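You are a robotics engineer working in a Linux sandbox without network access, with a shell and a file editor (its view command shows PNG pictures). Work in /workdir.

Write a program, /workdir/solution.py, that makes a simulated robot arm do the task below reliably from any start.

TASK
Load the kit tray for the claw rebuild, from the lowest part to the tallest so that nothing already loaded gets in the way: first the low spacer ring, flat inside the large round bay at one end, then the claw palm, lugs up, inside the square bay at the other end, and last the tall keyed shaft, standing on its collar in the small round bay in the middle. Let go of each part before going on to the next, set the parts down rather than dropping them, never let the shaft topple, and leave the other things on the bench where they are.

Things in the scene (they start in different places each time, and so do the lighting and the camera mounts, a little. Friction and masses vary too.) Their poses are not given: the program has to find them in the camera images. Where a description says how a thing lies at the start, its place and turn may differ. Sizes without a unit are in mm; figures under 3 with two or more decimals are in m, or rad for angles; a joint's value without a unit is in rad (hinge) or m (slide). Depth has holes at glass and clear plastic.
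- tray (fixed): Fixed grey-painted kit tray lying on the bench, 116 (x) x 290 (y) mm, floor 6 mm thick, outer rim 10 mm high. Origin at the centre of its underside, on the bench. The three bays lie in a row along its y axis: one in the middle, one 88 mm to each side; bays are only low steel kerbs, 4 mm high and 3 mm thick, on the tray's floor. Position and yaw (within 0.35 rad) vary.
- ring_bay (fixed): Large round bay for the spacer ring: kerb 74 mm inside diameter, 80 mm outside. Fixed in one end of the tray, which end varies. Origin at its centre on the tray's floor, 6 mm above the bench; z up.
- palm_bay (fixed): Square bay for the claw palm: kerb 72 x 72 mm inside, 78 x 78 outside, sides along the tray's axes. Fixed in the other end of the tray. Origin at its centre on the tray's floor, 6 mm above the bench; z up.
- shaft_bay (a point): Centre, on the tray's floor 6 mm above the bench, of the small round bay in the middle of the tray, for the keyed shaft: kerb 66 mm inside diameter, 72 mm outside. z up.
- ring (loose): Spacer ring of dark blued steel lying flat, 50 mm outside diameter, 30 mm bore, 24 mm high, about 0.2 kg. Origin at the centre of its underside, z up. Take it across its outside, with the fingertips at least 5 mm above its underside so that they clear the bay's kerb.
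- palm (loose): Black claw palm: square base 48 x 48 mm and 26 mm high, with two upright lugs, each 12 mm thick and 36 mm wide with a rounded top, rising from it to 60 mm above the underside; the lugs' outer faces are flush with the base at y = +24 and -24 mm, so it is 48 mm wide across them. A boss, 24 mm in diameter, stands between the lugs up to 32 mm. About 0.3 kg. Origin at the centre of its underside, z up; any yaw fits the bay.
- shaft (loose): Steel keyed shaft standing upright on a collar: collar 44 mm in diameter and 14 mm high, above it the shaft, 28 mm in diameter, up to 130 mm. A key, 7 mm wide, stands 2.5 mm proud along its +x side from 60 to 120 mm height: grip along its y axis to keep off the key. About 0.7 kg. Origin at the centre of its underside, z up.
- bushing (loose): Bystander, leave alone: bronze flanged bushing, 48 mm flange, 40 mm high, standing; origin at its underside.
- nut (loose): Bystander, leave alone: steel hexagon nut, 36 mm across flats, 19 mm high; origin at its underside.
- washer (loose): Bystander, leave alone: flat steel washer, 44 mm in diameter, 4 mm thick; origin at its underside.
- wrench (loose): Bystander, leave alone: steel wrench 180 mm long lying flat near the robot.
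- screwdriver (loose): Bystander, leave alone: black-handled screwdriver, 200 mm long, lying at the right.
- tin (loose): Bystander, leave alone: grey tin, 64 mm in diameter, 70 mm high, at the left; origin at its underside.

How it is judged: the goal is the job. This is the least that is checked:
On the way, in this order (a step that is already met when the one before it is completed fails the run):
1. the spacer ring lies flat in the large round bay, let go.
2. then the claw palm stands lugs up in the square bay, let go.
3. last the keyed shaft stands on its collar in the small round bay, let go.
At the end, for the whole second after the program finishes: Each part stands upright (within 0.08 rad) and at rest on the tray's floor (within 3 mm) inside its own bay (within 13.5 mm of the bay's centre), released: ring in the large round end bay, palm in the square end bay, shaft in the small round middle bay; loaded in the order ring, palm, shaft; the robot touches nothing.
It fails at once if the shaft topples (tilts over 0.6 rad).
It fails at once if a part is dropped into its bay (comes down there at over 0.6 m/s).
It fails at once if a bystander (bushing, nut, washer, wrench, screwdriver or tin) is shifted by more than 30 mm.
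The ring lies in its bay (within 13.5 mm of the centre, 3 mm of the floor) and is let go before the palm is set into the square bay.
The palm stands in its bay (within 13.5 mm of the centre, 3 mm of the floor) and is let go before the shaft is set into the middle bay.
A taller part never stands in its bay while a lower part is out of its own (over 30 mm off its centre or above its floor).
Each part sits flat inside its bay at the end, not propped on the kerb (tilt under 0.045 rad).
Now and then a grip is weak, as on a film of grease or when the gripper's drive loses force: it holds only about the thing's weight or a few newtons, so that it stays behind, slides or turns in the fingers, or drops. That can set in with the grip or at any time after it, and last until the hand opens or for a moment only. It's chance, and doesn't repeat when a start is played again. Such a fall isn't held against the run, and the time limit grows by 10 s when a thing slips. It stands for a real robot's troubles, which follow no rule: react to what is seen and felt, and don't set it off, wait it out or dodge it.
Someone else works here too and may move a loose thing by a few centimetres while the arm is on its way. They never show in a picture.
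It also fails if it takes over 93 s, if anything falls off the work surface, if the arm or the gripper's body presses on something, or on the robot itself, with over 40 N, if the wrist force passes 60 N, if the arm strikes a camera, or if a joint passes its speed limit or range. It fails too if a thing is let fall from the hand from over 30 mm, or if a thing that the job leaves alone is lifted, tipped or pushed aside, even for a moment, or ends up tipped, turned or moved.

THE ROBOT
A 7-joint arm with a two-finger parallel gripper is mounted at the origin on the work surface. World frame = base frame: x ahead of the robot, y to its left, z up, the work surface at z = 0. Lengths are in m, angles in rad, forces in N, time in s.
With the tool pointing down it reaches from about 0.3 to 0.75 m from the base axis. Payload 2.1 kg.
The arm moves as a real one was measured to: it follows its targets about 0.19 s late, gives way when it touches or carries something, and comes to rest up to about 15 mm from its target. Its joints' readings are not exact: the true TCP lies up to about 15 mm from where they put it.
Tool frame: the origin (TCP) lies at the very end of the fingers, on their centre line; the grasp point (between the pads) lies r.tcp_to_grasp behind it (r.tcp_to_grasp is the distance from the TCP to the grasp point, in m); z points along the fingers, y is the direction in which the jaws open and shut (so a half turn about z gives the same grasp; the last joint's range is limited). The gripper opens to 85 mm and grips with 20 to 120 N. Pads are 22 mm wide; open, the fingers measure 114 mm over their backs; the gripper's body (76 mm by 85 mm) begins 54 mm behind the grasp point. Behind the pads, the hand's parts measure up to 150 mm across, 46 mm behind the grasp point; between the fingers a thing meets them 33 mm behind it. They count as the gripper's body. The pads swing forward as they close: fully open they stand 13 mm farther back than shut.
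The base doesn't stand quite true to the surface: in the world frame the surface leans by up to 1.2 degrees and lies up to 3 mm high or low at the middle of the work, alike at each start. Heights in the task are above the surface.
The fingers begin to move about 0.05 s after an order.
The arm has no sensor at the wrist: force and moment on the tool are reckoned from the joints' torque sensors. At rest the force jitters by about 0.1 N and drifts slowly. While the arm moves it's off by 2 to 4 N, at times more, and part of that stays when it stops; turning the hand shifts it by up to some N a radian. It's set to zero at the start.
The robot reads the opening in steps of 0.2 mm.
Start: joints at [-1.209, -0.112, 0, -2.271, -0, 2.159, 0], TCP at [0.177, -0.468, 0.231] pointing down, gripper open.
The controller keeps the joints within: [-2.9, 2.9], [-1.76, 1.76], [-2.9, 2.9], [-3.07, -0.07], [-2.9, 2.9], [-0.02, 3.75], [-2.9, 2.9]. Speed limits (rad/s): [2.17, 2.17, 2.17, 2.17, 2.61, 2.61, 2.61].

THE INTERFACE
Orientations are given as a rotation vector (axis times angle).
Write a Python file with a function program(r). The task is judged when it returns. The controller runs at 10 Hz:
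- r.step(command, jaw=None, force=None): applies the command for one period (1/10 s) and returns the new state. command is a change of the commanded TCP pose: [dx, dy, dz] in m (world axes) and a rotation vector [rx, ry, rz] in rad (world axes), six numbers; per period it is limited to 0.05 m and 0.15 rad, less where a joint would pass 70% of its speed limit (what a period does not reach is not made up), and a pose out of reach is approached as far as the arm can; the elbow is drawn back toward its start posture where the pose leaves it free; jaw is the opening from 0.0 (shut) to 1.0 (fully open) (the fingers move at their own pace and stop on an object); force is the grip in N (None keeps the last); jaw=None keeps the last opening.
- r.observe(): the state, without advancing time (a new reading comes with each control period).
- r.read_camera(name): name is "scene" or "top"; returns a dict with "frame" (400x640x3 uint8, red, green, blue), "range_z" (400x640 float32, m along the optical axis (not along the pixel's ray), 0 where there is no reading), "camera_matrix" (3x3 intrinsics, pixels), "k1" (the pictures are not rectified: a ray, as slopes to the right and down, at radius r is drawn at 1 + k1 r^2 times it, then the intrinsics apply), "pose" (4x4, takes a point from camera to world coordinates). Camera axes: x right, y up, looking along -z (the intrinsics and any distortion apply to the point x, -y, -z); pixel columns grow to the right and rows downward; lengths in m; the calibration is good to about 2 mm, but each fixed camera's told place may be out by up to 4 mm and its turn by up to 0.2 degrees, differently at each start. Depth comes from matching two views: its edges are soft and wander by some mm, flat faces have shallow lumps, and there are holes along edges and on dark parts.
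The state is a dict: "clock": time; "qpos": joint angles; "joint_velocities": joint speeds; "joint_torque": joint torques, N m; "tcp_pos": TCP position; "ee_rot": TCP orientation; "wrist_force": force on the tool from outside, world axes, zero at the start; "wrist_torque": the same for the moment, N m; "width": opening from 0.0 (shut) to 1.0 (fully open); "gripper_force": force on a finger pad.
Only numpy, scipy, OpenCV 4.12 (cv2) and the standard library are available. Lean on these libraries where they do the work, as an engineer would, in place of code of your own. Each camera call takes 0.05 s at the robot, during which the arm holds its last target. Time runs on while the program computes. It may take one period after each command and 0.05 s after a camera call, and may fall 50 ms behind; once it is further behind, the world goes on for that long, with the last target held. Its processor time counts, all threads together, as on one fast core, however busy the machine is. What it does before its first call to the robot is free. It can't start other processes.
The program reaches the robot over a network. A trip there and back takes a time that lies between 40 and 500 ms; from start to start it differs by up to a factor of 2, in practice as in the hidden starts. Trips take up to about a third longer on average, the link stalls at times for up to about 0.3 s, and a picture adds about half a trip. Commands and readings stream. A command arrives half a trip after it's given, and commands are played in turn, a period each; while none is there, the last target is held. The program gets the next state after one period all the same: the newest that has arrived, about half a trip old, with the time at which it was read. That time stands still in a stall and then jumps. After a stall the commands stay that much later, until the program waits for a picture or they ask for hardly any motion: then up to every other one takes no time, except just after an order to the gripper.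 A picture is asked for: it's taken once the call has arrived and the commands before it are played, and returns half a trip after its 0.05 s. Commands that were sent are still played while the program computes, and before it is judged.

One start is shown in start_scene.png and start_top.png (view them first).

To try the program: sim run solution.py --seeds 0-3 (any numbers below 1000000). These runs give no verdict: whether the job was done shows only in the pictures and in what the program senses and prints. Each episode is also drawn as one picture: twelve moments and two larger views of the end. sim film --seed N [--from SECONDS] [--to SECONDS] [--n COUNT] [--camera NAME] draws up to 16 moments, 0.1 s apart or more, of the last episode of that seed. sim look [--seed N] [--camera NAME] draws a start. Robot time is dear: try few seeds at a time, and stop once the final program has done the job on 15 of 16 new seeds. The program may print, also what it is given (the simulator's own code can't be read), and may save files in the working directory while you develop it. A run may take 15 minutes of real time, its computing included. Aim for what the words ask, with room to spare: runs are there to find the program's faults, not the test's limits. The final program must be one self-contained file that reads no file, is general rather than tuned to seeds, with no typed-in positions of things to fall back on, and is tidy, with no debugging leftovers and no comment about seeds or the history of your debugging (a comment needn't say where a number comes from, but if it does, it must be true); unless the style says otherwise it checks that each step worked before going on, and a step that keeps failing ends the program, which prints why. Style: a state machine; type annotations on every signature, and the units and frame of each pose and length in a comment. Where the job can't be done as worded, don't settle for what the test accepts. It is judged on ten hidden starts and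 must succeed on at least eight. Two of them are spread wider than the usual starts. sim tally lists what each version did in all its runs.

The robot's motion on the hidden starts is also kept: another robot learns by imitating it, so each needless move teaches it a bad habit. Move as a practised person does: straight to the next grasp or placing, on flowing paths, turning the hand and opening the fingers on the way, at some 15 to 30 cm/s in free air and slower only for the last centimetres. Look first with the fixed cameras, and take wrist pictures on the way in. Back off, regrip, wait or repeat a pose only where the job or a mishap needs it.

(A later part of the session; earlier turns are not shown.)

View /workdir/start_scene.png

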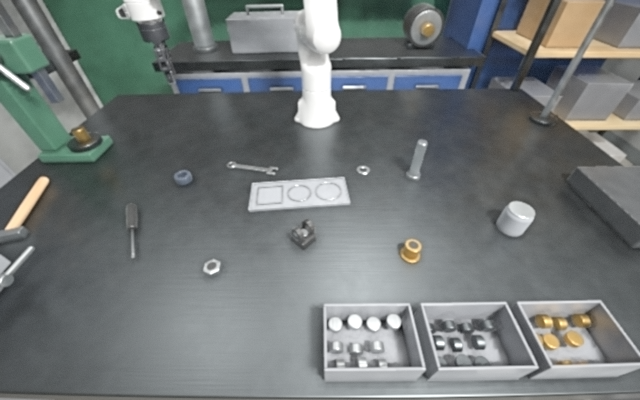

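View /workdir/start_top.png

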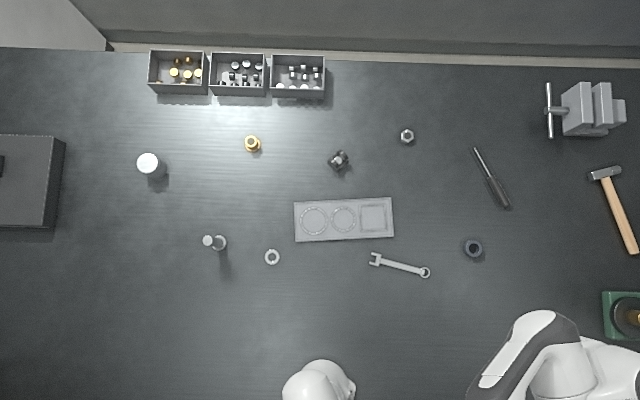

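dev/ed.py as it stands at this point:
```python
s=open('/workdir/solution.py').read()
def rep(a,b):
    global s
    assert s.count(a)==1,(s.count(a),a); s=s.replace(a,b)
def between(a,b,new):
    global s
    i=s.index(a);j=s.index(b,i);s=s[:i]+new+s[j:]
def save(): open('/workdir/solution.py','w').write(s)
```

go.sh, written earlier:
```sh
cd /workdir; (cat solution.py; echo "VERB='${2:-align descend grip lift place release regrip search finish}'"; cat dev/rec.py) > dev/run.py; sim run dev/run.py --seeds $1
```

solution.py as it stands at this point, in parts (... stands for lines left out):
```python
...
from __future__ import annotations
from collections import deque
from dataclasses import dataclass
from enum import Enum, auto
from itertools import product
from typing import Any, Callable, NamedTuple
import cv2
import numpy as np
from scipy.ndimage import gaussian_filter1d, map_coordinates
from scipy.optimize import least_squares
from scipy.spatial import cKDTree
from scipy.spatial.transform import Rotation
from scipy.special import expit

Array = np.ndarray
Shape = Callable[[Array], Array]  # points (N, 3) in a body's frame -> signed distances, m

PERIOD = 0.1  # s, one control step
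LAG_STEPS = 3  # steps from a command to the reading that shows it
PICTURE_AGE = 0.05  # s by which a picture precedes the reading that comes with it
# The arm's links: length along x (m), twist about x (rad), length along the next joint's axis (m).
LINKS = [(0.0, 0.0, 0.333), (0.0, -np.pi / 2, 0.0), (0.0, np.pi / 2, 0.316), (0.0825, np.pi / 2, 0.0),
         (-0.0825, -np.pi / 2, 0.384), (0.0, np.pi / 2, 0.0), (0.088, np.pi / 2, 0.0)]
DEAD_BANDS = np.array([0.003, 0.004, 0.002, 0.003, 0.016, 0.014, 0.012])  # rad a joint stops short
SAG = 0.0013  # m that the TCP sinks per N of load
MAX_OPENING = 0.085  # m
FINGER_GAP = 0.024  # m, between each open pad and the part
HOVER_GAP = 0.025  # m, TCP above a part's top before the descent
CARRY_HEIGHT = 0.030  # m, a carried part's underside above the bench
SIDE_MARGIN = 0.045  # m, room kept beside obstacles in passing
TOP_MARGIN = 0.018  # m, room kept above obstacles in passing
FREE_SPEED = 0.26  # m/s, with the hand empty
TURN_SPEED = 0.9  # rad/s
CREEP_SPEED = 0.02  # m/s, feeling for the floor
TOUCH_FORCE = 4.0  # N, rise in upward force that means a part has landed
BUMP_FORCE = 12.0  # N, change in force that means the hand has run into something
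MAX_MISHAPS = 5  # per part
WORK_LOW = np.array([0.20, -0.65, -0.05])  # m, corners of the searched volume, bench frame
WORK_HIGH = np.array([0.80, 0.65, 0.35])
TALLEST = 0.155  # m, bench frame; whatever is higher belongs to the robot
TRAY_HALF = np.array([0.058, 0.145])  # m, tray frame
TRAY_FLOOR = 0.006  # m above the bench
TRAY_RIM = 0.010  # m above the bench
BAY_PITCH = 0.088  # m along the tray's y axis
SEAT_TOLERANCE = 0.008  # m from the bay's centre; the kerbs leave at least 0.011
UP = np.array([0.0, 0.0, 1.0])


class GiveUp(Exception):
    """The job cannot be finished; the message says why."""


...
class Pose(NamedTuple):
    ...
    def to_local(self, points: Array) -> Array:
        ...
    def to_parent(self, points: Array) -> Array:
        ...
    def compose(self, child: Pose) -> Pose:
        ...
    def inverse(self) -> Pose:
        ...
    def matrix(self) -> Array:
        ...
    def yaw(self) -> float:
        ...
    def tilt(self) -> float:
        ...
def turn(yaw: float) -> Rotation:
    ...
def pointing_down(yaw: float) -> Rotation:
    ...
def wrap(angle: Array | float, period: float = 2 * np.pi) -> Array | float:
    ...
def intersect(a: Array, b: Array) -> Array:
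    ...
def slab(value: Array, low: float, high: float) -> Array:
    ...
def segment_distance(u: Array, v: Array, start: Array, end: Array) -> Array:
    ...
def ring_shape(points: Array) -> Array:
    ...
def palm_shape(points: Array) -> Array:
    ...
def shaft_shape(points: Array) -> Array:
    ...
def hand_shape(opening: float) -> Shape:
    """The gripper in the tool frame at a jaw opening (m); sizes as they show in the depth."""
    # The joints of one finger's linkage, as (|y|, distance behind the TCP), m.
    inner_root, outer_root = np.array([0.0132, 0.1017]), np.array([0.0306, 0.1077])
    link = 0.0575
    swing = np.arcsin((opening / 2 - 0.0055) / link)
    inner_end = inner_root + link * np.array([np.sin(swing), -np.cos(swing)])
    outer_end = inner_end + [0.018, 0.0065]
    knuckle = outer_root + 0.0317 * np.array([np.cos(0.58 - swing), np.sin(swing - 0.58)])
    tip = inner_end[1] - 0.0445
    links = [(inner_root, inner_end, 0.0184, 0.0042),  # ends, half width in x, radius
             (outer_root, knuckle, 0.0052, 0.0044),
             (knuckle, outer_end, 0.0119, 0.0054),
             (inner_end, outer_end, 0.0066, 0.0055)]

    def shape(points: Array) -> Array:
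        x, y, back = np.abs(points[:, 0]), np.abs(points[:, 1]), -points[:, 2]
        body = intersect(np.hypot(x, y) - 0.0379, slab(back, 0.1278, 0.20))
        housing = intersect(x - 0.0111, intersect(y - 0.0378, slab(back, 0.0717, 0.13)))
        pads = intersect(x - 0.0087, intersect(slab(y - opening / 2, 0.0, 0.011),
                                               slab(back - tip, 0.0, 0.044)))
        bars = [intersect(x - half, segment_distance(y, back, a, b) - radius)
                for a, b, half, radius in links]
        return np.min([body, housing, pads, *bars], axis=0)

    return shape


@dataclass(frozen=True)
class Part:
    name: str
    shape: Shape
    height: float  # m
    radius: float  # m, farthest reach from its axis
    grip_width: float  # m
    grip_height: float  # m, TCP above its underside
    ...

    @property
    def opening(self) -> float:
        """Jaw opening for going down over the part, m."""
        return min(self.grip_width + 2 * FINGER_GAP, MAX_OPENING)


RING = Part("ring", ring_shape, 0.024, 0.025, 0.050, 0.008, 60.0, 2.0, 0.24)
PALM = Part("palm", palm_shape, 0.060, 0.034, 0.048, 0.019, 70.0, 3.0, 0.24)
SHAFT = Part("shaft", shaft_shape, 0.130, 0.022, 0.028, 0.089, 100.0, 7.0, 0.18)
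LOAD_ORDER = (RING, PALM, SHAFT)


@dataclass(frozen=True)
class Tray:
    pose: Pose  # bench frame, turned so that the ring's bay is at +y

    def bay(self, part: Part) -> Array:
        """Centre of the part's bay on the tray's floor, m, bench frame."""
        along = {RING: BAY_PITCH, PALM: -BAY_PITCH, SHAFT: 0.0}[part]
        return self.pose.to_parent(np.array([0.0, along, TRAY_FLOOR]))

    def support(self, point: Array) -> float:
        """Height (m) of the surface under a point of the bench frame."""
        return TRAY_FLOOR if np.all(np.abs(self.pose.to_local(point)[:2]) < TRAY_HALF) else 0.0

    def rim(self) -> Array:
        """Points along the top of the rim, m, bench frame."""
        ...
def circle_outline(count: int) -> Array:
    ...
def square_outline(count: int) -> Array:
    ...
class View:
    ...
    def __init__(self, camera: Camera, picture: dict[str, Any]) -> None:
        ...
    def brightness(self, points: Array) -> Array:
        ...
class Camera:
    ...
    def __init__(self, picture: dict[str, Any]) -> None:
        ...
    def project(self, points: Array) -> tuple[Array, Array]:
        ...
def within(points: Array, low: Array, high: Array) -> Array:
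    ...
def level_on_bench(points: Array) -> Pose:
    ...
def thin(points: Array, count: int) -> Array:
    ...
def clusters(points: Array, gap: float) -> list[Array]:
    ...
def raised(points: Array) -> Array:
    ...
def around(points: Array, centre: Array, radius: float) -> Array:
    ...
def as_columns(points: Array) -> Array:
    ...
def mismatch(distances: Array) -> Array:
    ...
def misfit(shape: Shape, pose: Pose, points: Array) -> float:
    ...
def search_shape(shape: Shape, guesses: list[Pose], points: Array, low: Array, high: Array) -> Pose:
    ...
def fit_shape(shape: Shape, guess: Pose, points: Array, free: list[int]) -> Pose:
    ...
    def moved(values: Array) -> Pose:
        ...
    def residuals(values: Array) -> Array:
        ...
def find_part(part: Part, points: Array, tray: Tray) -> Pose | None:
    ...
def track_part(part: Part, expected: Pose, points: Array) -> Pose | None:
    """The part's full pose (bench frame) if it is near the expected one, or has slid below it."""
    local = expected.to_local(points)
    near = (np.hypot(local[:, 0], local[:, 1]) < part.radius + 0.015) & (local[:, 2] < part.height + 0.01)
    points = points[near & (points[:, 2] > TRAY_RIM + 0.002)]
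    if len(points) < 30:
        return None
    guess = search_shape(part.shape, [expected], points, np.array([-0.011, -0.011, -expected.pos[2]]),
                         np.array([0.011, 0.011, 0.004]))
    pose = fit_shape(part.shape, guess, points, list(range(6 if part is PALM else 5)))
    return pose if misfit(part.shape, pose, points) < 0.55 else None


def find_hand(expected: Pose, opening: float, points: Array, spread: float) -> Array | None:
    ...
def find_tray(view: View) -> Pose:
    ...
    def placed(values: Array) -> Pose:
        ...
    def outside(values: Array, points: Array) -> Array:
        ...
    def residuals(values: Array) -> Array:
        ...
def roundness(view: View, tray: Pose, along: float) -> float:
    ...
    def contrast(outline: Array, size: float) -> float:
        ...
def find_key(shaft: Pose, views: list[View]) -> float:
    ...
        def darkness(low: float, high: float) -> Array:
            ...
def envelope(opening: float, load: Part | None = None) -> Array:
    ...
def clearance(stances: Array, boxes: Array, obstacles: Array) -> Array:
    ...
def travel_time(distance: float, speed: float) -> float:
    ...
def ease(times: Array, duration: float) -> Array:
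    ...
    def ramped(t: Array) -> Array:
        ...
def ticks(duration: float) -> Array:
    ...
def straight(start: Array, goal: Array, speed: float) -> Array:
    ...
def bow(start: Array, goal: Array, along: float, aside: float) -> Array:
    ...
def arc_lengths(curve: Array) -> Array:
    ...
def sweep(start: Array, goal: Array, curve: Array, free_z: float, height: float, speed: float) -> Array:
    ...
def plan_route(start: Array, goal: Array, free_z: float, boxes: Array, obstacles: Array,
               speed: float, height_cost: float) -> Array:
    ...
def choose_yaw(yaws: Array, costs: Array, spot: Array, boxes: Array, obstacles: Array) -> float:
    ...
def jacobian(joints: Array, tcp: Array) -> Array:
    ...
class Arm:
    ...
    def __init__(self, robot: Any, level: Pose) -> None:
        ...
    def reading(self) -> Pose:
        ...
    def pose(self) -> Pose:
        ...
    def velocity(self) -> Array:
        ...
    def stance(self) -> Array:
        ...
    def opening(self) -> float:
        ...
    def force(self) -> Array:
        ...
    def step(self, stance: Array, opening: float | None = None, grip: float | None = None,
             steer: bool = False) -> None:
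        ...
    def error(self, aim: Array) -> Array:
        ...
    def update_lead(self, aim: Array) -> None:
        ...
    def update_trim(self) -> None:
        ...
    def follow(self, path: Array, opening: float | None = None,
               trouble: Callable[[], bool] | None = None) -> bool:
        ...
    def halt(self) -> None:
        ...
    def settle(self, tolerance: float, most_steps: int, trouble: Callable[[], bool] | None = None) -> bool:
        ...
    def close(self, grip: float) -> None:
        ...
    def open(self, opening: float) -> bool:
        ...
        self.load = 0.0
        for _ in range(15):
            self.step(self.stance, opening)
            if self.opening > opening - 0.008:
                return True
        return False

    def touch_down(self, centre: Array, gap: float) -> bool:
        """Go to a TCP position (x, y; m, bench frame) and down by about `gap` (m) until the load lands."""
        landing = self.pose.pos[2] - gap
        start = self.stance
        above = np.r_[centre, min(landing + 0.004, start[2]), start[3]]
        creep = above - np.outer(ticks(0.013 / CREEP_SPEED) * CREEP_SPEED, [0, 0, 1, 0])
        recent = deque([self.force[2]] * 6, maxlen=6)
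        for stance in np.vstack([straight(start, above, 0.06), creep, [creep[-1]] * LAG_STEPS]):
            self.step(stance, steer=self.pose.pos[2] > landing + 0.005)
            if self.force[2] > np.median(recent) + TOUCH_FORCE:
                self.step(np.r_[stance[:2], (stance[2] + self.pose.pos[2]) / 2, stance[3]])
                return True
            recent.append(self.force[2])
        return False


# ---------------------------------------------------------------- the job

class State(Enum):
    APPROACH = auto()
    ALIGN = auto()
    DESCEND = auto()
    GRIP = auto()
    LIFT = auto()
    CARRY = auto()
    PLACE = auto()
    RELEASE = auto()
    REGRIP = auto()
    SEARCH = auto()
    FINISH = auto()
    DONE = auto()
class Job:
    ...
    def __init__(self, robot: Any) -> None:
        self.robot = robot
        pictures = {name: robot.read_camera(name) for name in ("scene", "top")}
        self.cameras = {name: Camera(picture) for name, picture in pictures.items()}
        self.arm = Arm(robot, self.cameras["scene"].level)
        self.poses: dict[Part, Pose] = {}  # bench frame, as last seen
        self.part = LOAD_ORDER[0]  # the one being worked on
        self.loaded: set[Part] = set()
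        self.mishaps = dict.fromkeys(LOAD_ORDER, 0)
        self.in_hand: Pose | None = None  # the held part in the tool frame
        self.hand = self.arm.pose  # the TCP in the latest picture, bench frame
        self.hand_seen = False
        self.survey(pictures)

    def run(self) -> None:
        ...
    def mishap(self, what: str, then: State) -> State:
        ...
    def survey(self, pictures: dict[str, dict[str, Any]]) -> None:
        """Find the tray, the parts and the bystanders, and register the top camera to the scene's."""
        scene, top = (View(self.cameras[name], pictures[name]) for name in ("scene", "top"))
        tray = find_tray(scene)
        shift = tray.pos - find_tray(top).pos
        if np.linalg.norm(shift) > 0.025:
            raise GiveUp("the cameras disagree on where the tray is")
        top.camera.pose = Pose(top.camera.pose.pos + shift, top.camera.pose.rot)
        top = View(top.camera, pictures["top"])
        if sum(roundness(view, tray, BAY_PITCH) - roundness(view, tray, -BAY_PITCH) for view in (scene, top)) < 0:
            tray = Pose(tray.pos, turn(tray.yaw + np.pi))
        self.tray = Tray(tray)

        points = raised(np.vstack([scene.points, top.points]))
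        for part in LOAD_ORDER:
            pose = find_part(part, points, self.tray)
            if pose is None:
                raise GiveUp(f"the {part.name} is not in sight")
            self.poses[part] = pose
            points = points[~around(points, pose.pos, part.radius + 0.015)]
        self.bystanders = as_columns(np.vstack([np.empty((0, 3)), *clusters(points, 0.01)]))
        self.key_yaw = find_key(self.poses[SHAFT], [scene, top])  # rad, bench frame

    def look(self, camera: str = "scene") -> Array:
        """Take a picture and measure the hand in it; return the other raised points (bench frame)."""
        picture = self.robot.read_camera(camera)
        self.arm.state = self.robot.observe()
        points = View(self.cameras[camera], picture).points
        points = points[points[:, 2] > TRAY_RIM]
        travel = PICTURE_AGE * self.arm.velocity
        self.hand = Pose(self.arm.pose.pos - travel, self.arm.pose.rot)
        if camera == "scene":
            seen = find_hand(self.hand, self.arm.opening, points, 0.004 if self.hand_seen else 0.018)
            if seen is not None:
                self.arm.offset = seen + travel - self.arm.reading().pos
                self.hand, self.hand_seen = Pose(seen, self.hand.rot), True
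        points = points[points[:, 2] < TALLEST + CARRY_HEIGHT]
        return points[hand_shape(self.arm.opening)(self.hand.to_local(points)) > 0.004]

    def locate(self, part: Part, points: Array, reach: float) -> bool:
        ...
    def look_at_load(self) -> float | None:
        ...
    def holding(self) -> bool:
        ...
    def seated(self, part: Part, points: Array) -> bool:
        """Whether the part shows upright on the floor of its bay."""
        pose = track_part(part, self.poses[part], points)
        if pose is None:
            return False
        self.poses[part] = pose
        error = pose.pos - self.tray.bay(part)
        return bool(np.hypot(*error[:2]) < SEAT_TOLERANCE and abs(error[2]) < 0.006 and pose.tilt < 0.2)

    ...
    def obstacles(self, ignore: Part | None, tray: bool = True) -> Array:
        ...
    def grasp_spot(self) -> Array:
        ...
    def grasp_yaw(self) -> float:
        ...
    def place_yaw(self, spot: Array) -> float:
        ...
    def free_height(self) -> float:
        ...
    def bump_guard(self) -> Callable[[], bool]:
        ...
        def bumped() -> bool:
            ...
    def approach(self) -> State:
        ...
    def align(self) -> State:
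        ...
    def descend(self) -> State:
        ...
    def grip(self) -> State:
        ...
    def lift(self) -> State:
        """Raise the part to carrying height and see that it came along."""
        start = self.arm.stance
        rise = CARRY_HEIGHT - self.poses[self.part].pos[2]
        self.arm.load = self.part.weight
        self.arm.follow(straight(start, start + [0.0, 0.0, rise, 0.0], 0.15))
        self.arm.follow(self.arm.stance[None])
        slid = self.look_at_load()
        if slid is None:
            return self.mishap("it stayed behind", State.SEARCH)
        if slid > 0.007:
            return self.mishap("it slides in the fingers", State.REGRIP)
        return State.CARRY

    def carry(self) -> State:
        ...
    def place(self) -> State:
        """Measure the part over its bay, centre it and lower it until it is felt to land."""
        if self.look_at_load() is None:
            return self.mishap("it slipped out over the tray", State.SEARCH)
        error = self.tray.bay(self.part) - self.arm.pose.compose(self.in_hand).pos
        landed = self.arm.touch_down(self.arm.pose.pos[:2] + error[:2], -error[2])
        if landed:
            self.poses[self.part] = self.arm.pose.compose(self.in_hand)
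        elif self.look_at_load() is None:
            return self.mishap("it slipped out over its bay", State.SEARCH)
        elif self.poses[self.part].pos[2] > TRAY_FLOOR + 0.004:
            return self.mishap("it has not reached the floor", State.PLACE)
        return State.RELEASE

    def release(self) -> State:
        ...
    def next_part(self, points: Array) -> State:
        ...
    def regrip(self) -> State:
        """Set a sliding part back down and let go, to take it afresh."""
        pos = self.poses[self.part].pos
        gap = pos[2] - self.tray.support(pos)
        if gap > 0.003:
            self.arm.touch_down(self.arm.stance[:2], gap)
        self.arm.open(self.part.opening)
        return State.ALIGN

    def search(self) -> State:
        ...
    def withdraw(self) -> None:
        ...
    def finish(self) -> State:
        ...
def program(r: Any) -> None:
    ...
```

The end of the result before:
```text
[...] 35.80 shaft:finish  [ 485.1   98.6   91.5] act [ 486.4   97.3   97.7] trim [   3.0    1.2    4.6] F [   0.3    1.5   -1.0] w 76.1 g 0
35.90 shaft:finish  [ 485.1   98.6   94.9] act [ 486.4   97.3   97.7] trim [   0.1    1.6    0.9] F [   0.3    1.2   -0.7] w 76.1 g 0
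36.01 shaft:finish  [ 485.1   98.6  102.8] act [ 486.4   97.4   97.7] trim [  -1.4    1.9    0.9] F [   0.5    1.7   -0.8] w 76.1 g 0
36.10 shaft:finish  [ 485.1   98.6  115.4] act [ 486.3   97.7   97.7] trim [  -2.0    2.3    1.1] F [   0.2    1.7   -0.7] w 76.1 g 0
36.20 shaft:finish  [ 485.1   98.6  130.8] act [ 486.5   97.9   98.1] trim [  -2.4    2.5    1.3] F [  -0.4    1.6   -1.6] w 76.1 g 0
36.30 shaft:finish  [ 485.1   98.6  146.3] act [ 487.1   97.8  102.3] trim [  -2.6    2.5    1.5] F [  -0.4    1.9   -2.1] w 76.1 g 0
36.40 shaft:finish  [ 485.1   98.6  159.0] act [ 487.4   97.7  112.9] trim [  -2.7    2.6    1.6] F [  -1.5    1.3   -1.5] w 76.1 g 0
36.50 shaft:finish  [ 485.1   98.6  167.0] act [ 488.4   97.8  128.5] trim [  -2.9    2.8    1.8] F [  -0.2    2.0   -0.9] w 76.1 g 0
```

```bash
cd /workdir/dev; python3 - <<'E'
from ed import *
rep("PICTURE_AGE = 0.05 ","PICTURE_AGE = 0.085 ")
rep("0.048, 0.019,","0.048, 0.031,");rep("0.028, 0.089,","0.028, 0.104,")
rep("0.004 if self.hand_seen","0.007 if self.hand_seen")
rep("-0.011, -expected.pos[2]]","-0.011, -max(expected.pos[2], 0.0)]")
rep("SEAT_TOLERANCE = 0.008  # m from the bay's centre; the kerbs leave at least 0.011\n","KERB_GAP = 0.003  # m that must show between a part and its bay's kerb\n")
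rep('''    def support(''','''    def fits(self, part: Part, pose: Pose) -> bool:
        """Whether the part's footprint, at a pose in the bench frame, is well inside its kerb."""
        offset = self.pose.rot.inv().apply(pose.pos - self.bay(part))[:2]
        if part is PALM:
            askew = pose.yaw - self.pose.yaw
            reach = np.abs(offset).max() + PALM.grip_width / 2 * (abs(np.cos(askew)) + abs(np.sin(askew)))
        else:
            reach = np.linalg.norm(offset) + part.radius
        return bool(reach < part.bay_radius - KERB_GAP and np.linalg.norm(offset) < 0.01)

    def support(''')
rep('''        error = pose.pos - self.tray.bay(part)
        return bool(np.hypot(*error[:2]) < SEAT_TOLERANCE and abs(error[2]) < 0.006 and pose.tilt < 0.2)''',
'''        return self.tray.fits(part, pose) and abs(pose.pos[2] - TRAY_FLOOR) < 0.006 and pose.tilt < 0.2''')
rep('''    grip_width: float  # m
''','''    bay_radius: float  # m, from its bay's centre to the inside of the kerb
    grip_width: float  # m
''')
between('RING = Part','LOAD_ORDER','''RING = Part("ring", ring_shape, height=0.024, radius=0.025, bay_radius=0.037, grip_width=0.050,
            grip_height=0.008, grip_force=60.0, weight=2.0, carry_speed=0.24)
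PALM = Part("palm", palm_shape, height=0.060, radius=0.034, bay_radius=0.036, grip_width=0.048,
            grip_height=0.031, grip_force=70.0, weight=3.0, carry_speed=0.24)
SHAFT = Part("shaft", shaft_shape, height=0.130, radius=0.022, bay_radius=0.033, grip_width=0.028,
             grip_height=0.104, grip_force=100.0, weight=7.0, carry_speed=0.18)
''')
between('    def touch_down(','# ---------------------------------------------------------------- the job','''    def touch_down(self, centre: Array, gap: float) -> bool:
        """Lower the load by about `gap` (m), bringing the TCP over `centre` (x, y; m, bench frame).

        Returns whether it was felt to land at about the expected height.
        """
        start = self.stance
        landing = self.pose.pos[2] - gap
        quick = max(start[2] - landing - 0.016, 0.0)  # m that are added to the creep at first
        times = ticks((start[2] - landing - quick + 0.014) / CREEP_SPEED)
        path = np.tile(start, (len(times), 1))
        path[:, :2] += np.outer(ease(times, 0.5), centre - start[:2])
        path[:, 2] -= quick * ease(times, 0.6) + CREEP_SPEED * times
        recent = deque([self.force[2]] * 9, maxlen=9)
        for stance in np.vstack([path, [path[-1]] * LAG_STEPS]):
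            self.step(stance, steer=self.pose.pos[2] > landing + 0.003)
            if self.force[2] > np.median(recent) + TOUCH_FORCE:
                self.step(np.r_[stance[:2], (stance[2] + self.pose.pos[2]) / 2, stance[3]])
                return bool(self.pose.pos[2] < landing + 0.006)
            recent.append(self.force[2])
        return False


''')
between('        landed = self.arm.touch_down','        return State.RELEASE','''        if self.arm.touch_down(self.arm.pose.pos[:2] + error[:2], -error[2]):
            self.poses[self.part] = self.arm.pose.compose(self.in_hand)
        elif self.look_at_load() is None:
            return self.mishap("it slipped out over its bay", State.SEARCH)
        if not self.tray.fits(self.part, self.poses[self.part]):
            return self.mishap("it is too near the kerb", State.LIFT)
        if self.poses[self.part].pos[2] > TRAY_FLOOR + 0.006:
            return self.mishap("it has not reached the floor", State.PLACE)
''')
rep('''        rise = CARRY_HEIGHT - self.poses[self.part].pos[2]
''','''        rise = max(CARRY_HEIGHT - self.poses[self.part].pos[2], 0.0)
''')
rep('''        gap = pos[2] - self.tray.support(pos)
        if gap > 0.003:
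            self.arm.touch_down(self.arm.stance[:2], gap)
''','''        floor = self.tray.support(pos)
        if pos[2] > floor + 0.003:
            self.arm.touch_down(self.arm.stance[:2], self.arm.pose.compose(self.in_hand).pos[2] - floor)
''')
rep('''            pose = find_part(part, points, self.tray)
            if pose is None:
                raise''','''            pose = (find_part(part, points, self.tray) or find_part(part, raised(scene.points), self.tray)
                    or find_part(part, raised(top.points), self.tray))
            if pose is None:
                raise''')
save()
E
bash go.sh 3-8 "descend lift release regrip search"
```

```text
seed 3: ran (35.35 s, 0.18 s of it while the program computed)
  peaks (forces smoothed over 0.04 s; joint_speed as a share of its limit): {'wrist_N': 8.95, 'joint_speed': 0.49}; upsets: ['ring was moved 25 mm at 2.5 s']
  printed:
    tray [496.4 -93.    0. ] 0.06 {'ring': array([673., -43.]), 'palm': array([ 592., -387.]), 'shaft': array([528., 307.])} key -2.88
    3.9 s, ring: it has been moved
      5.7 ring:descend   off [-5.7  3.5 -6.2] trk [-2.6  0.   0.4] part [ 2.8 -1.1 -0.1] tilt 0.00 yaw -0.07 w 85.1 g 0 F [-1.  -0.4 -1.2]
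      6.2 ring:grip      off [-5.7  3.5 -6.2] trk [-1.1 -0.   1.2] part [ 1.4 -1.1 -0.9] tilt 0.00 yaw -0.07 w 47.8 g 62 F [-1.   0.6 -2.8]
      7.0 ring:lift      off [-5.6  3.7 -6.7] trk [ 1.1  0.2 -4.6] part [ 2.   0.2 -3.5] tilt 0.01 yaw -0.07 w 47.8 g 62 F [-2.3 -0.7 -2.3]
     10.7 ring:release   off [-6.   2.4 -4.9] trk [-1.6 -0.8  3.9] part [-1.6 -0.5 -1. ] tilt 0.05 yaw -0.07 w 85.1 g 0 F [-2.3 -0.2 -1.3]
     15.2 palm:descend   off [-3.5  5.  -6.6] trk [-1.5  0.9  1.4] part [ 1.6 -0.8 -0.7] tilt 0.00 yaw 1.20 w 85.1 g 0 F [-3.  -2.2 -1.2]
     15.7 palm:grip      off [-3.5  5.  -6.6] trk [ 0.4 -0.3  2.8] part [-0.3  0.4 -2.1] tilt 0.00 yaw 1.20 w 46.6 g 77 F [-2.1 -1.6 -3.5]
     16.5 palm:lift      off [-3.1  4.8 -7.3] trk [ 0.6 -0.6 -7.2] part [-2.9  1.8 -4.6] tilt 0.06 yaw 1.20 w 46.6 g 77 F [-3.2 -2.  -4.2]
     20.5 palm:release   off [-4.8  4.3 -6. ] trk [-1.7 -0.5  4.8] part [-1.7 -0.9  0.2] tilt 0.02 yaw 1.61 w 85.1 g 0 F [-3.3 -1.6 -0.9]
     25.3 shaft:descend  off [-6.  -0.2 -7.4] trk [ 0.4 -3.  -1.2] part [-0.1  2.6  3. ] tilt 0.00 yaw 0.26 w 76.1 g 0 F [-2.4  0.3 -0.8]
     25.9 shaft:grip     off [-6.  -0.2 -7.4] trk [ 0.9 -1.7 -0.9] part [-0.5  1.3  2.7] tilt 0.00 yaw 0.26 w 25.4 g 99 F [-2.8 -0.3  1.2]
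     26.7 shaft:lift     off [-6.3  0.1 -7. ] trk [ 0.7  0.8 -5.4] part [-0.   1.1 -0.7] tilt 0.01 yaw 0.26 w 25.4 g 99 F [-1.7 -0.1 -7. ]
     32.7 shaft:release  off [-4.8  4.  -5.1] trk [-0.1  1.6  5.1] part [-0.5  1.2 -0.1] tilt 0.01 yaw 0.26 w 76.1 g 0 F [-3.4 -1.  -1.7]
    The ring, the palm and the shaft are seated in their bays.
    log 70201
seed 4: ran (33.74 s, 0.17 s of it while the program computed)
  peaks (forces smoothed over 0.04 s; joint_speed as a share of its limit): {'wrist_N': 8.75, 'joint_speed': 0.4}
  printed:
    tray [480.7 -34.1   0. ] -0.29 {'ring': array([566., 268.]), 'palm': array([679.,  36.]), 'shaft': array([ 619., -264.])} key -1.66
      6.0 ring:descend   off [-7.5 -1.5 -2.6] trk [-1.9 -0.7  0.7] part [ 2.7  0.  -0.5] tilt 0.00 yaw -0.58 w 85.1 g 0 F [ 2.8 -0.8 -0.3]
      6.5 ring:grip      off [-7.5 -1.5 -2.6] trk [-1.   0.3  0.8] part [ 1.8 -1.  -0.7] tilt 0.00 yaw -0.58 w 47.3 g 62 F [ 3.1 -1.5 -1.7]
      7.3 ring:lift      off [-6.8 -1.5 -3.5] trk [ 2.3  1.1 -5.9] part [ 0.7 -4.1 -3.3] tilt 0.03 yaw -0.58 w 47.3 g 62 F [ 4.1 -0.4 -1.8]
     11.5 ring:release   off [-6.9  1.2 -1.6] trk [-1.6  0.   5.3] part [-1.6 -2.  -0.2] tilt 0.03 yaw -0.58 w 85.1 g 0 F [ 1.8 -0.2  1. ]
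     15.0 palm:descend   off [-6.6  2.3 -2.6] trk [-1.8  0.   1. ] part [ 2.   0.9 -1.8] tilt 0.00 yaw 0.12 w 85.1 g 0 F [ 5.8 -2.1 -0. ]
     15.5 palm:grip      off [-6.6  2.3 -2.6] trk [ 0.6 -0.1  2.6] part [-0.5  1.  -3.4] tilt 0.00 yaw 0.12 w 46.6 g 77 F [ 6.2 -1.3 -1.7]
     16.4 palm:lift      off [-6.5  2.6 -3.8] trk [ 1.  -0.3 -6. ] part [ 0.9  3.3 -4.3] tilt 0.02 yaw 0.12 w 46.6 g 77 F [ 4.9 -1.9 -3.3]
     20.7 palm:release   off [-6.2  2.8 -0.9] trk [-0.6  0.5  5.6] part [-0.8  1.  -0.6] tilt 0.05 yaw -0.29 w 85.1 g 0 F [ 3.6 -0.1  0.3]
     25.0 shaft:descend  off [-4.2  3.2 -4.5] trk [ 2.3  1.6 -1.5] part [-1.8 -1.   2.4] tilt 0.00 yaw -1.56 w 76.1 g 0 F [-0.1  1.8  0.2]
     25.6 shaft:grip     off [-4.2  3.2 -4.5] trk [ 3.   0.4 -0.8] part [-2.6  0.2  1.7] tilt 0.00 yaw -1.56 w 25.4 g 99 F [0.3 1.9 0.3]
     26.4 shaft:lift     off [-3.9  3.8 -5.3] trk [-1.1  0.3 -7. ] part [-3.9 -1.8 -0.9] tilt 0.02 yaw -1.56 w 25.4 g 99 F [-0.2  1.9 -6.5]
     31.0 shaft:release  off [-5.6  2.  -3. ] trk [-1.  -0.7  5.9] part [-1.1 -2.1 -0.3] tilt 0.02 yaw -1.56 w 76.1 g 0 F [ 0.1  3.3 -1. ]
    The ring, the palm and the shaft are seated in their bays.
    log 67984
seed 5: ran (33.32 s, 0.2 s of it while the program computed)
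  peaks (forces smoothed over 0.04 s; joint_speed as a share of its limit): {'wrist_N': 9.44, 'joint_speed': 0.39}
  printed:
    tray [482.1 128.5   0. ] 2.99 {'ring': array([ 554., -352.]), 'palm': array([710., -18.]), 'shaft': array([474., 428.])} key 2.18
      4.2 ring:descend   off [-2.1  3.6 -3.4] trk [-1.   1.4  1.5] part [ 0.7 -2.5 -0.5] tilt 0.00 yaw 0.02 w 85.1 g 0 F [-2.  -4.2  0.9]
      4.7 ring:grip      off [-2.1  3.6 -3.4] trk [0.7 1.  2.4] part [-0.9 -2.  -1.4] tilt 0.00 yaw 0.02 w 47.6 g 62 F [-1.4 -4.   0.4]
      5.5 ring:lift      off [-2.1  3.4 -4.1] trk [ 1.8 -0.3 -5.9] part [-0.8  2.4 -4.5] tilt 0.03 yaw 0.02 w 47.6 g 62 F [-0.7 -4.8 -3.1]
     10.1 ring:release   off [-4.7 -0.3 -3. ] trk [-0.7 -2.   4.2] part [-2.2 -1.2 -0.8] tilt 0.03 yaw 0.02 w 85.1 g 0 F [-1.  -3.6 -0.1]
     14.3 palm:descend   off [-3.2  3.  -6.4] trk [-1.8  1.   1.1] part [ 1.2 -1.5  7. ] tilt 0.00 yaw 1.21 w 85.1 g 0 F [ 0.5 -6.5 -0. ]
     14.8 palm:grip      off [-3.2  3.  -6.4] trk [1.1 1.2 3.2] part [-1.7 -1.7  4.9] tilt 0.00 yaw 1.21 w 46.8 g 77 F [ 0.1 -7.3 -1.8]
     15.7 palm:lift      off [-2.9  3.5 -7.5] trk [ 1.4  0.2 -5. ] part [-3.6 -1.7  6.2] tilt 0.02 yaw 1.21 w 46.8 g 78 F [ 0.4 -6.7 -3. ]
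     20.0 palm:release   off [-3.9 -2.5 -4. ] trk [ 0.7 -2.6  4.8] part [ 2.  -2.9  3.2] tilt 0.01 yaw 1.39 w 85.1 g 0 F [ 1.7 -6.7  1.2]
     23.7 shaft:descend  off [-3.8 -3.2 -5.7] trk [ 1.3 -0.4 -1.3] part [-0.8  0.4  2.1] tilt 0.00 yaw 1.98 w 76.1 g 0 F [ 2.3 -7.4 -0.3]
     24.3 shaft:grip     off [-3.8 -3.2 -5.7] trk [ 1.9  1.2 -0.8] part [-1.4 -1.2  1.7] tilt 0.00 yaw 1.98 w 25.4 g 99 F [ 2.  -8.3  3.2]
     25.2 shaft:lift     off [-3.5 -2.7 -5.8] trk [-0.6 -1.1 -9.7] part [-3.  -2.8 -2.3] tilt 0.01 yaw 1.98 w 25.4 g 98 F [ 3.5 -7.3 -7.3]
     30.5 shaft:release  off [-3.7 -1.9 -4.8] trk [2.1 0.9 4.9] part [-2.6 -0.9 -0.5] tilt 0.01 yaw 1.98 w 76.1 g 0 F [ 3.4 -6.2  0. ]
    The ring, the palm and the shaft are seated in their bays.
    log 57053
seed 6: ran (35.57 s, 0.17 s of it while the program computed)
  peaks (forces smoothed over 0.04 s; joint_speed as a share of its limit): {'wrist_N': 9.44, 'joint_speed': 0.39}
  printed:
    tray [504.9  76.6   0. ] 3.05 {'ring': array([ 657., -179.]), 'palm': array([477., 443.]), 'shaft': array([ 505., -188.])} key -1.05
      5.3 ring:descend   off [-1.8  4.6 -2.4] trk [-3.7 -0.8  0.2] part [ 3.7  0.4 -0.9] tilt 0.00 yaw 0.01 w 85.1 g 0 F [-6.6 -1.4  0.5]
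      5.8 ring:grip      off [-1.8  4.6 -2.4] trk [-2.4 -1.5  0.7] part [ 2.3  1.1 -1.5] tilt 0.00 yaw 0.01 w 47.6 g 62 F [-7.5 -0.8 -0.6]
      6.7 ring:lift      off [-1.9  4.5 -3.9] trk [ 2.7 -0.2 -5.2] part [ 4.4  3.5 -4. ] tilt 0.02 yaw 0.01 w 47.6 g 62 F [-6.  -1.2 -2.8]
     10.9 ring:release   off [-2.4  2.1 -2.2] trk [-1.4 -1.7  5.6] part [-1.4 -1.3  0. ] tilt 0.03 yaw 0.01 w 85.1 g 0 F [-7.3 -0.9  1. ]
     16.2 palm:descend   off [-3.5 -2.9 -3.7] trk [-1.6  0.4  0.5] part [ 3.5 -0.3 -1. ] tilt 0.00 yaw 1.00 w 85.1 g 0 F [-7.4 -5.7  0.4]
     16.7 palm:grip      off [-3.5 -2.9 -3.7] trk [-1.   1.9  1.2] part [ 2.9 -1.8 -1.7] tilt 0.00 yaw 1.00 w 46.6 g 76 F [-5.6 -5.9 -2.1]
     17.6 palm:lift      off [-3.5 -2.8 -4. ] trk [ 1.7  0.6 -6. ] part [4.2 6.5 1.7] tilt 0.09 yaw 1.00 w 46.6 g 76 F [-7.4 -5.  -3.6]
     22.3 palm:release   off [-2.6 -1.3 -4. ] trk [-0.7  0.3  3.8] part [ 0.  -5.3 -0.8] tilt 0.00 yaw 1.46 w 85.1 g 0 F [-6.6 -6.4  0.8]
     26.6 shaft:descend  off [-0.7  3.7 -3.1] trk [1.4 1.  0.2] part [-1.6 -0.5 -0.5] tilt 0.00 yaw 1.89 w 76.1 g 0 F [-4.7 -8.4  0.5]
     27.2 shaft:grip     off [-0.7  3.7 -3.1] trk [2.  0.4 0.5] part [-2.2  0.1 -0.9] tilt 0.00 yaw 1.89 w 25.1 g 99 F [-5.  -9.2  2.2]
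     28.0 shaft:lift     off [-0.4  3.9 -4. ] trk [-1.7  1.7 -8.5] part [-3.4  0.  -3.4] tilt 0.03 yaw 1.89 w 25.1 g 99 F [-4.2 -8.3 -6.1]
     32.9 shaft:release  off [-2.5 -0.6 -4. ] trk [ 0.6 -1.1  5.6] part [ 1.  -3.  -1.2] tilt 0.01 yaw 1.89 w 76.1 g 0 F [-5.3 -7.5  0.4]
    The ring, the palm and the shaft are seated in their bays.
    log 52874
seed 7: ran (39.1 s, 0.21 s of it while the program computed)
  peaks (forces smoothed over 0.04 s; joint_speed as a share of its limit): {'wrist_N': 11.62, 'joint_speed': 0.48}
  printed:
    tray [471.5 -63.1   0. ] -0.2 {'ring': array([671., 112.]), 'palm': array([485., 230.]), 'shaft': array([ 466., -407.])} key 0.79
      5.7 ring:descend   off [-6.6  0.3 -4.8] trk [-1.8  0.   1.8] part [ 2.9 -0.4 -1.6] tilt 0.00 yaw -0.43 w 85.1 g 0 F [-1.6  1.3  0.4]
      6.2 ring:grip      off [-6.6  0.3 -4.8] trk [-0.2 -0.   2.3] part [ 1.3 -0.3 -2.1] tilt 0.00 yaw -0.43 w 47.6 g 62 F [-2.6  1.9  1.7]
    7.1 s, ring: it stayed behind
      7.1 ring:lift      off [-5.9  1.  -4.3] trk [ 3.1  1.2 -1.4] part [ -2.9  -7.2 -29.1] tilt 0.02 yaw -0.43 w 14.9 g 0 F [-1.9  0.8  0.3]
      8.6 ring:search    off [-5.9  0.6 -5.5] trk [ 2.8  1.  -1.8] part [ -2.1  -5.6 -54.6] tilt 0.01 yaw -0.43 w 85.1 g 0 F [-1.6  0.3  1. ]
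     10.7 ring:descend   off [-5.7  0.7 -4.9] trk [-1.6 -0.6 -0.4] part [1.4 0.7 0.3] tilt 0.00 yaw -0.42 w 85.1 g 0 F [-1.5  1.3  0.3]
     11.2 ring:grip      off [-5.7  0.7 -4.9] trk [-0.2 -0.3  0.7] part [-0.   0.4 -0.8] tilt 0.00 yaw -0.42 w 46.8 g 64 F [-2.1  0.9 -2.3]
     12.2 ring:lift      off [-5.9  0.5 -6. ] trk [ 1.6  0.4 -5.1] part [ 0.1 -0.4 -2.7] tilt 0.01 yaw -0.42 w 46.8 g 64 F [-0.8  0.8 -2.5]
     16.1 ring:release   off [-6.5  2.3 -3.1] trk [-1.5 -0.4  4. ] part [-1.9 -0.9 -0.4] tilt 0.04 yaw -0.42 w 85.1 g 0 F [-2.5  1.4  0.4]
     20.1 palm:descend   off [-5.6 -1.2 -4.1] trk [-0.6 -1.   1.3] part [ 0.7  0.9 -1.3] tilt 0.00 yaw -1.44 w 85.1 g 0 F [ 0.1 -0.8  0.1]
     20.6 palm:grip      off [-5.6 -1.2 -4.1] trk [1.6 0.4 2.9] part [-1.5 -0.4 -2.8] tilt 0.00 yaw -1.44 w 46.6 g 77 F [ 0.9 -0.4 -2. ]
     21.4 palm:lift      off [-5.7 -0.8 -4.3] trk [ 0.4 -0.9 -6.9] part [-4.4 -1.  -6.4] tilt 0.04 yaw -1.44 w 46.6 g 77 F [ 0.3 -0.5 -1.8]
     25.8 palm:release   off [-5.9  4.6 -3.3] trk [1.1 1.8 4.2] part [-0.7  3.5 -1. ] tilt 0.01 yaw -1.76 w 85.1 g 0 F [-0.1 -1.9  1.2]
     29.6 shaft:descend  off [-3.7  4.6 -3.1] trk [ 1.3  0.6 -1.4] part [-0.5  0.5 -0.5] tilt 0.00 yaw -2.26 w 76.1 g 0 F [ 0.5 -2.2 -0.3]
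     30.2 shaft:grip     off [-3.7  4.6 -3.1] trk [ 1.7 -1.5 -0.9] part [-0.9  2.6 -1. ] tilt 0.00 yaw -2.26 w 25.4 g 99 F [-1.4 -1.6  3.2]
     31.0 shaft:lift     off [-3.6  5.3 -5.8] trk [-0.8  1.4 -6.3] part [-3.5  2.3 -1.5] tilt 0.02 yaw -2.26 w 25.4 g 98 F [-0.2 -2.7 -5.8]
     36.4 shaft:release  off [-5.2  3.6 -4.6] trk [-1.4 -0.4  5. ] part [-1.3 -1.3 -0.8] tilt 0.01 yaw -2.26 w 76.1 g 0 F [ 0.1 -3.3  0.1]
    The ring, the palm and the shaft are seated in their bays.
    log 46436
seed 8: ran (35.43 s, 0.17 s of it while the program computed)
  peaks (forces smoothed over 0.04 s; joint_speed as a share of its limit): {'wrist_N': 11.87, 'joint_speed': 0.47}; upsets: ['ring was moved 16 mm at 3.9 s']
  printed:
    tray [474.  -47.1   0. ] -2.94 {'ring': array([376., 351.]), 'palm': array([ 501., -276.]), 'shaft': array([ 704., -124.])} key -0.26
      6.4 ring:descend   off [-2.6 -1.6 -7.6] trk [-1.8 -1.8 -0.7] part [2.2 1.1 0.6] tilt 0.00 yaw -0.59 w 85.1 g 0 F [ 4.  -0.5  0.2]
      6.9 ring:grip      off [-2.6 -1.6 -7.6] trk [-0.6  0.1  0.2] part [ 1.  -0.8 -0.3] tilt 0.00 yaw -0.59 w 47.1 g 62 F [ 5.2  0.  -2.7]
      7.8 ring:lift      off [-2.7 -0.9 -8.7] trk [ 1.1  2.4 -6.5] part [-0.9 -5.5 -2.8] tilt 0.08 yaw -0.59 w 46.8 g 65 F [ 3.4  0.2 -2.2]
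     13.3 ring:release   off [-3.   3.2 -6.4] trk [1.3 2.8 5.1] part [ 1.   5.6 -1.1] tilt 0.01 yaw -0.59 w 85.1 g 0 F [ 4.3 -0.2 -1.2]
     16.7 palm:descend   off [-2.1  3.2 -6.5] trk [-0.2  1.1  1.6] part [ 0.1 -1.1 -0.5] tilt 0.00 yaw -0.75 w 85.1 g 0 F [3.4 0.2 0.3]
     17.2 palm:grip      off [-2.1  3.2 -6.5] trk [1.5 0.2 2.9] part [-1.6 -0.2 -1.8] tilt 0.00 yaw -0.75 w 46.6 g 77 F [ 2.3  0.8 -3.3]
     18.1 palm:lift      off [-2.2  3.7 -6.6] trk [ 0.5  1.4 -8.3] part [ 0.4  1.  -2.9] tilt 0.03 yaw -0.75 w 46.6 g 78 F [ 3.1  0.3 -4.1]
     22.6 palm:release   off [-3.4  1.6 -7.6] trk [ 0.8 -1.2  5.2] part [-0.2 -1.7 -0.4] tilt 0.03 yaw -1.33 w 85.1 g 0 F [-0.7  1.4 -0.3]
     26.9 shaft:descend  off [-1.7  3.8 -7.6] trk [2.4 0.1 0.1] part [-2.6 -0.1 -0.4] tilt 0.00 yaw -0.36 w 76.1 g 0 F [ 5.1  0.7 -0.5]
     27.5 shaft:grip     off [-1.7  3.8 -7.6] trk [ 3.2 -0.6  0.8] part [-3.4  0.6 -1.1] tilt 0.00 yaw -0.36 w 25.4 g 99 F [ 4.9 -0.5 -0.4]
     28.3 shaft:lift     off [-1.8  3.9 -9.2] trk [-0.3  0.1 -6. ] part [-3.7  2.  -2.7] tilt 0.03 yaw -0.36 w 25.4 g 99 F [ 4.9  0.4 -5.4]
     32.7 shaft:release  off [-3.1  3.3 -6. ] trk [-0.5 -0.6  5.4] part [-1.8 -1.1 -0. ] tilt 0.01 yaw -0.36 w 76.1 g 0 F [ 4.6 -0.7 -0.8]
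    The ring, the palm and the shaft are seated in their bays.
    log 83808
seed 3 drawn, picture: /workdir/pics/film_20_3.png
seed 4 drawn, picture: /workdir/pics/film_20_4.png
seed 5 drawn, picture: /workdir/pics/film_20_5.png
seed 6 drawn, picture: /workdir/pics/film_20_6.png
seed 7 drawn, picture: /workdir/pics/film_20_7.png
seed 8 drawn, picture: /workdir/pics/film_20_8.png
6 run
```

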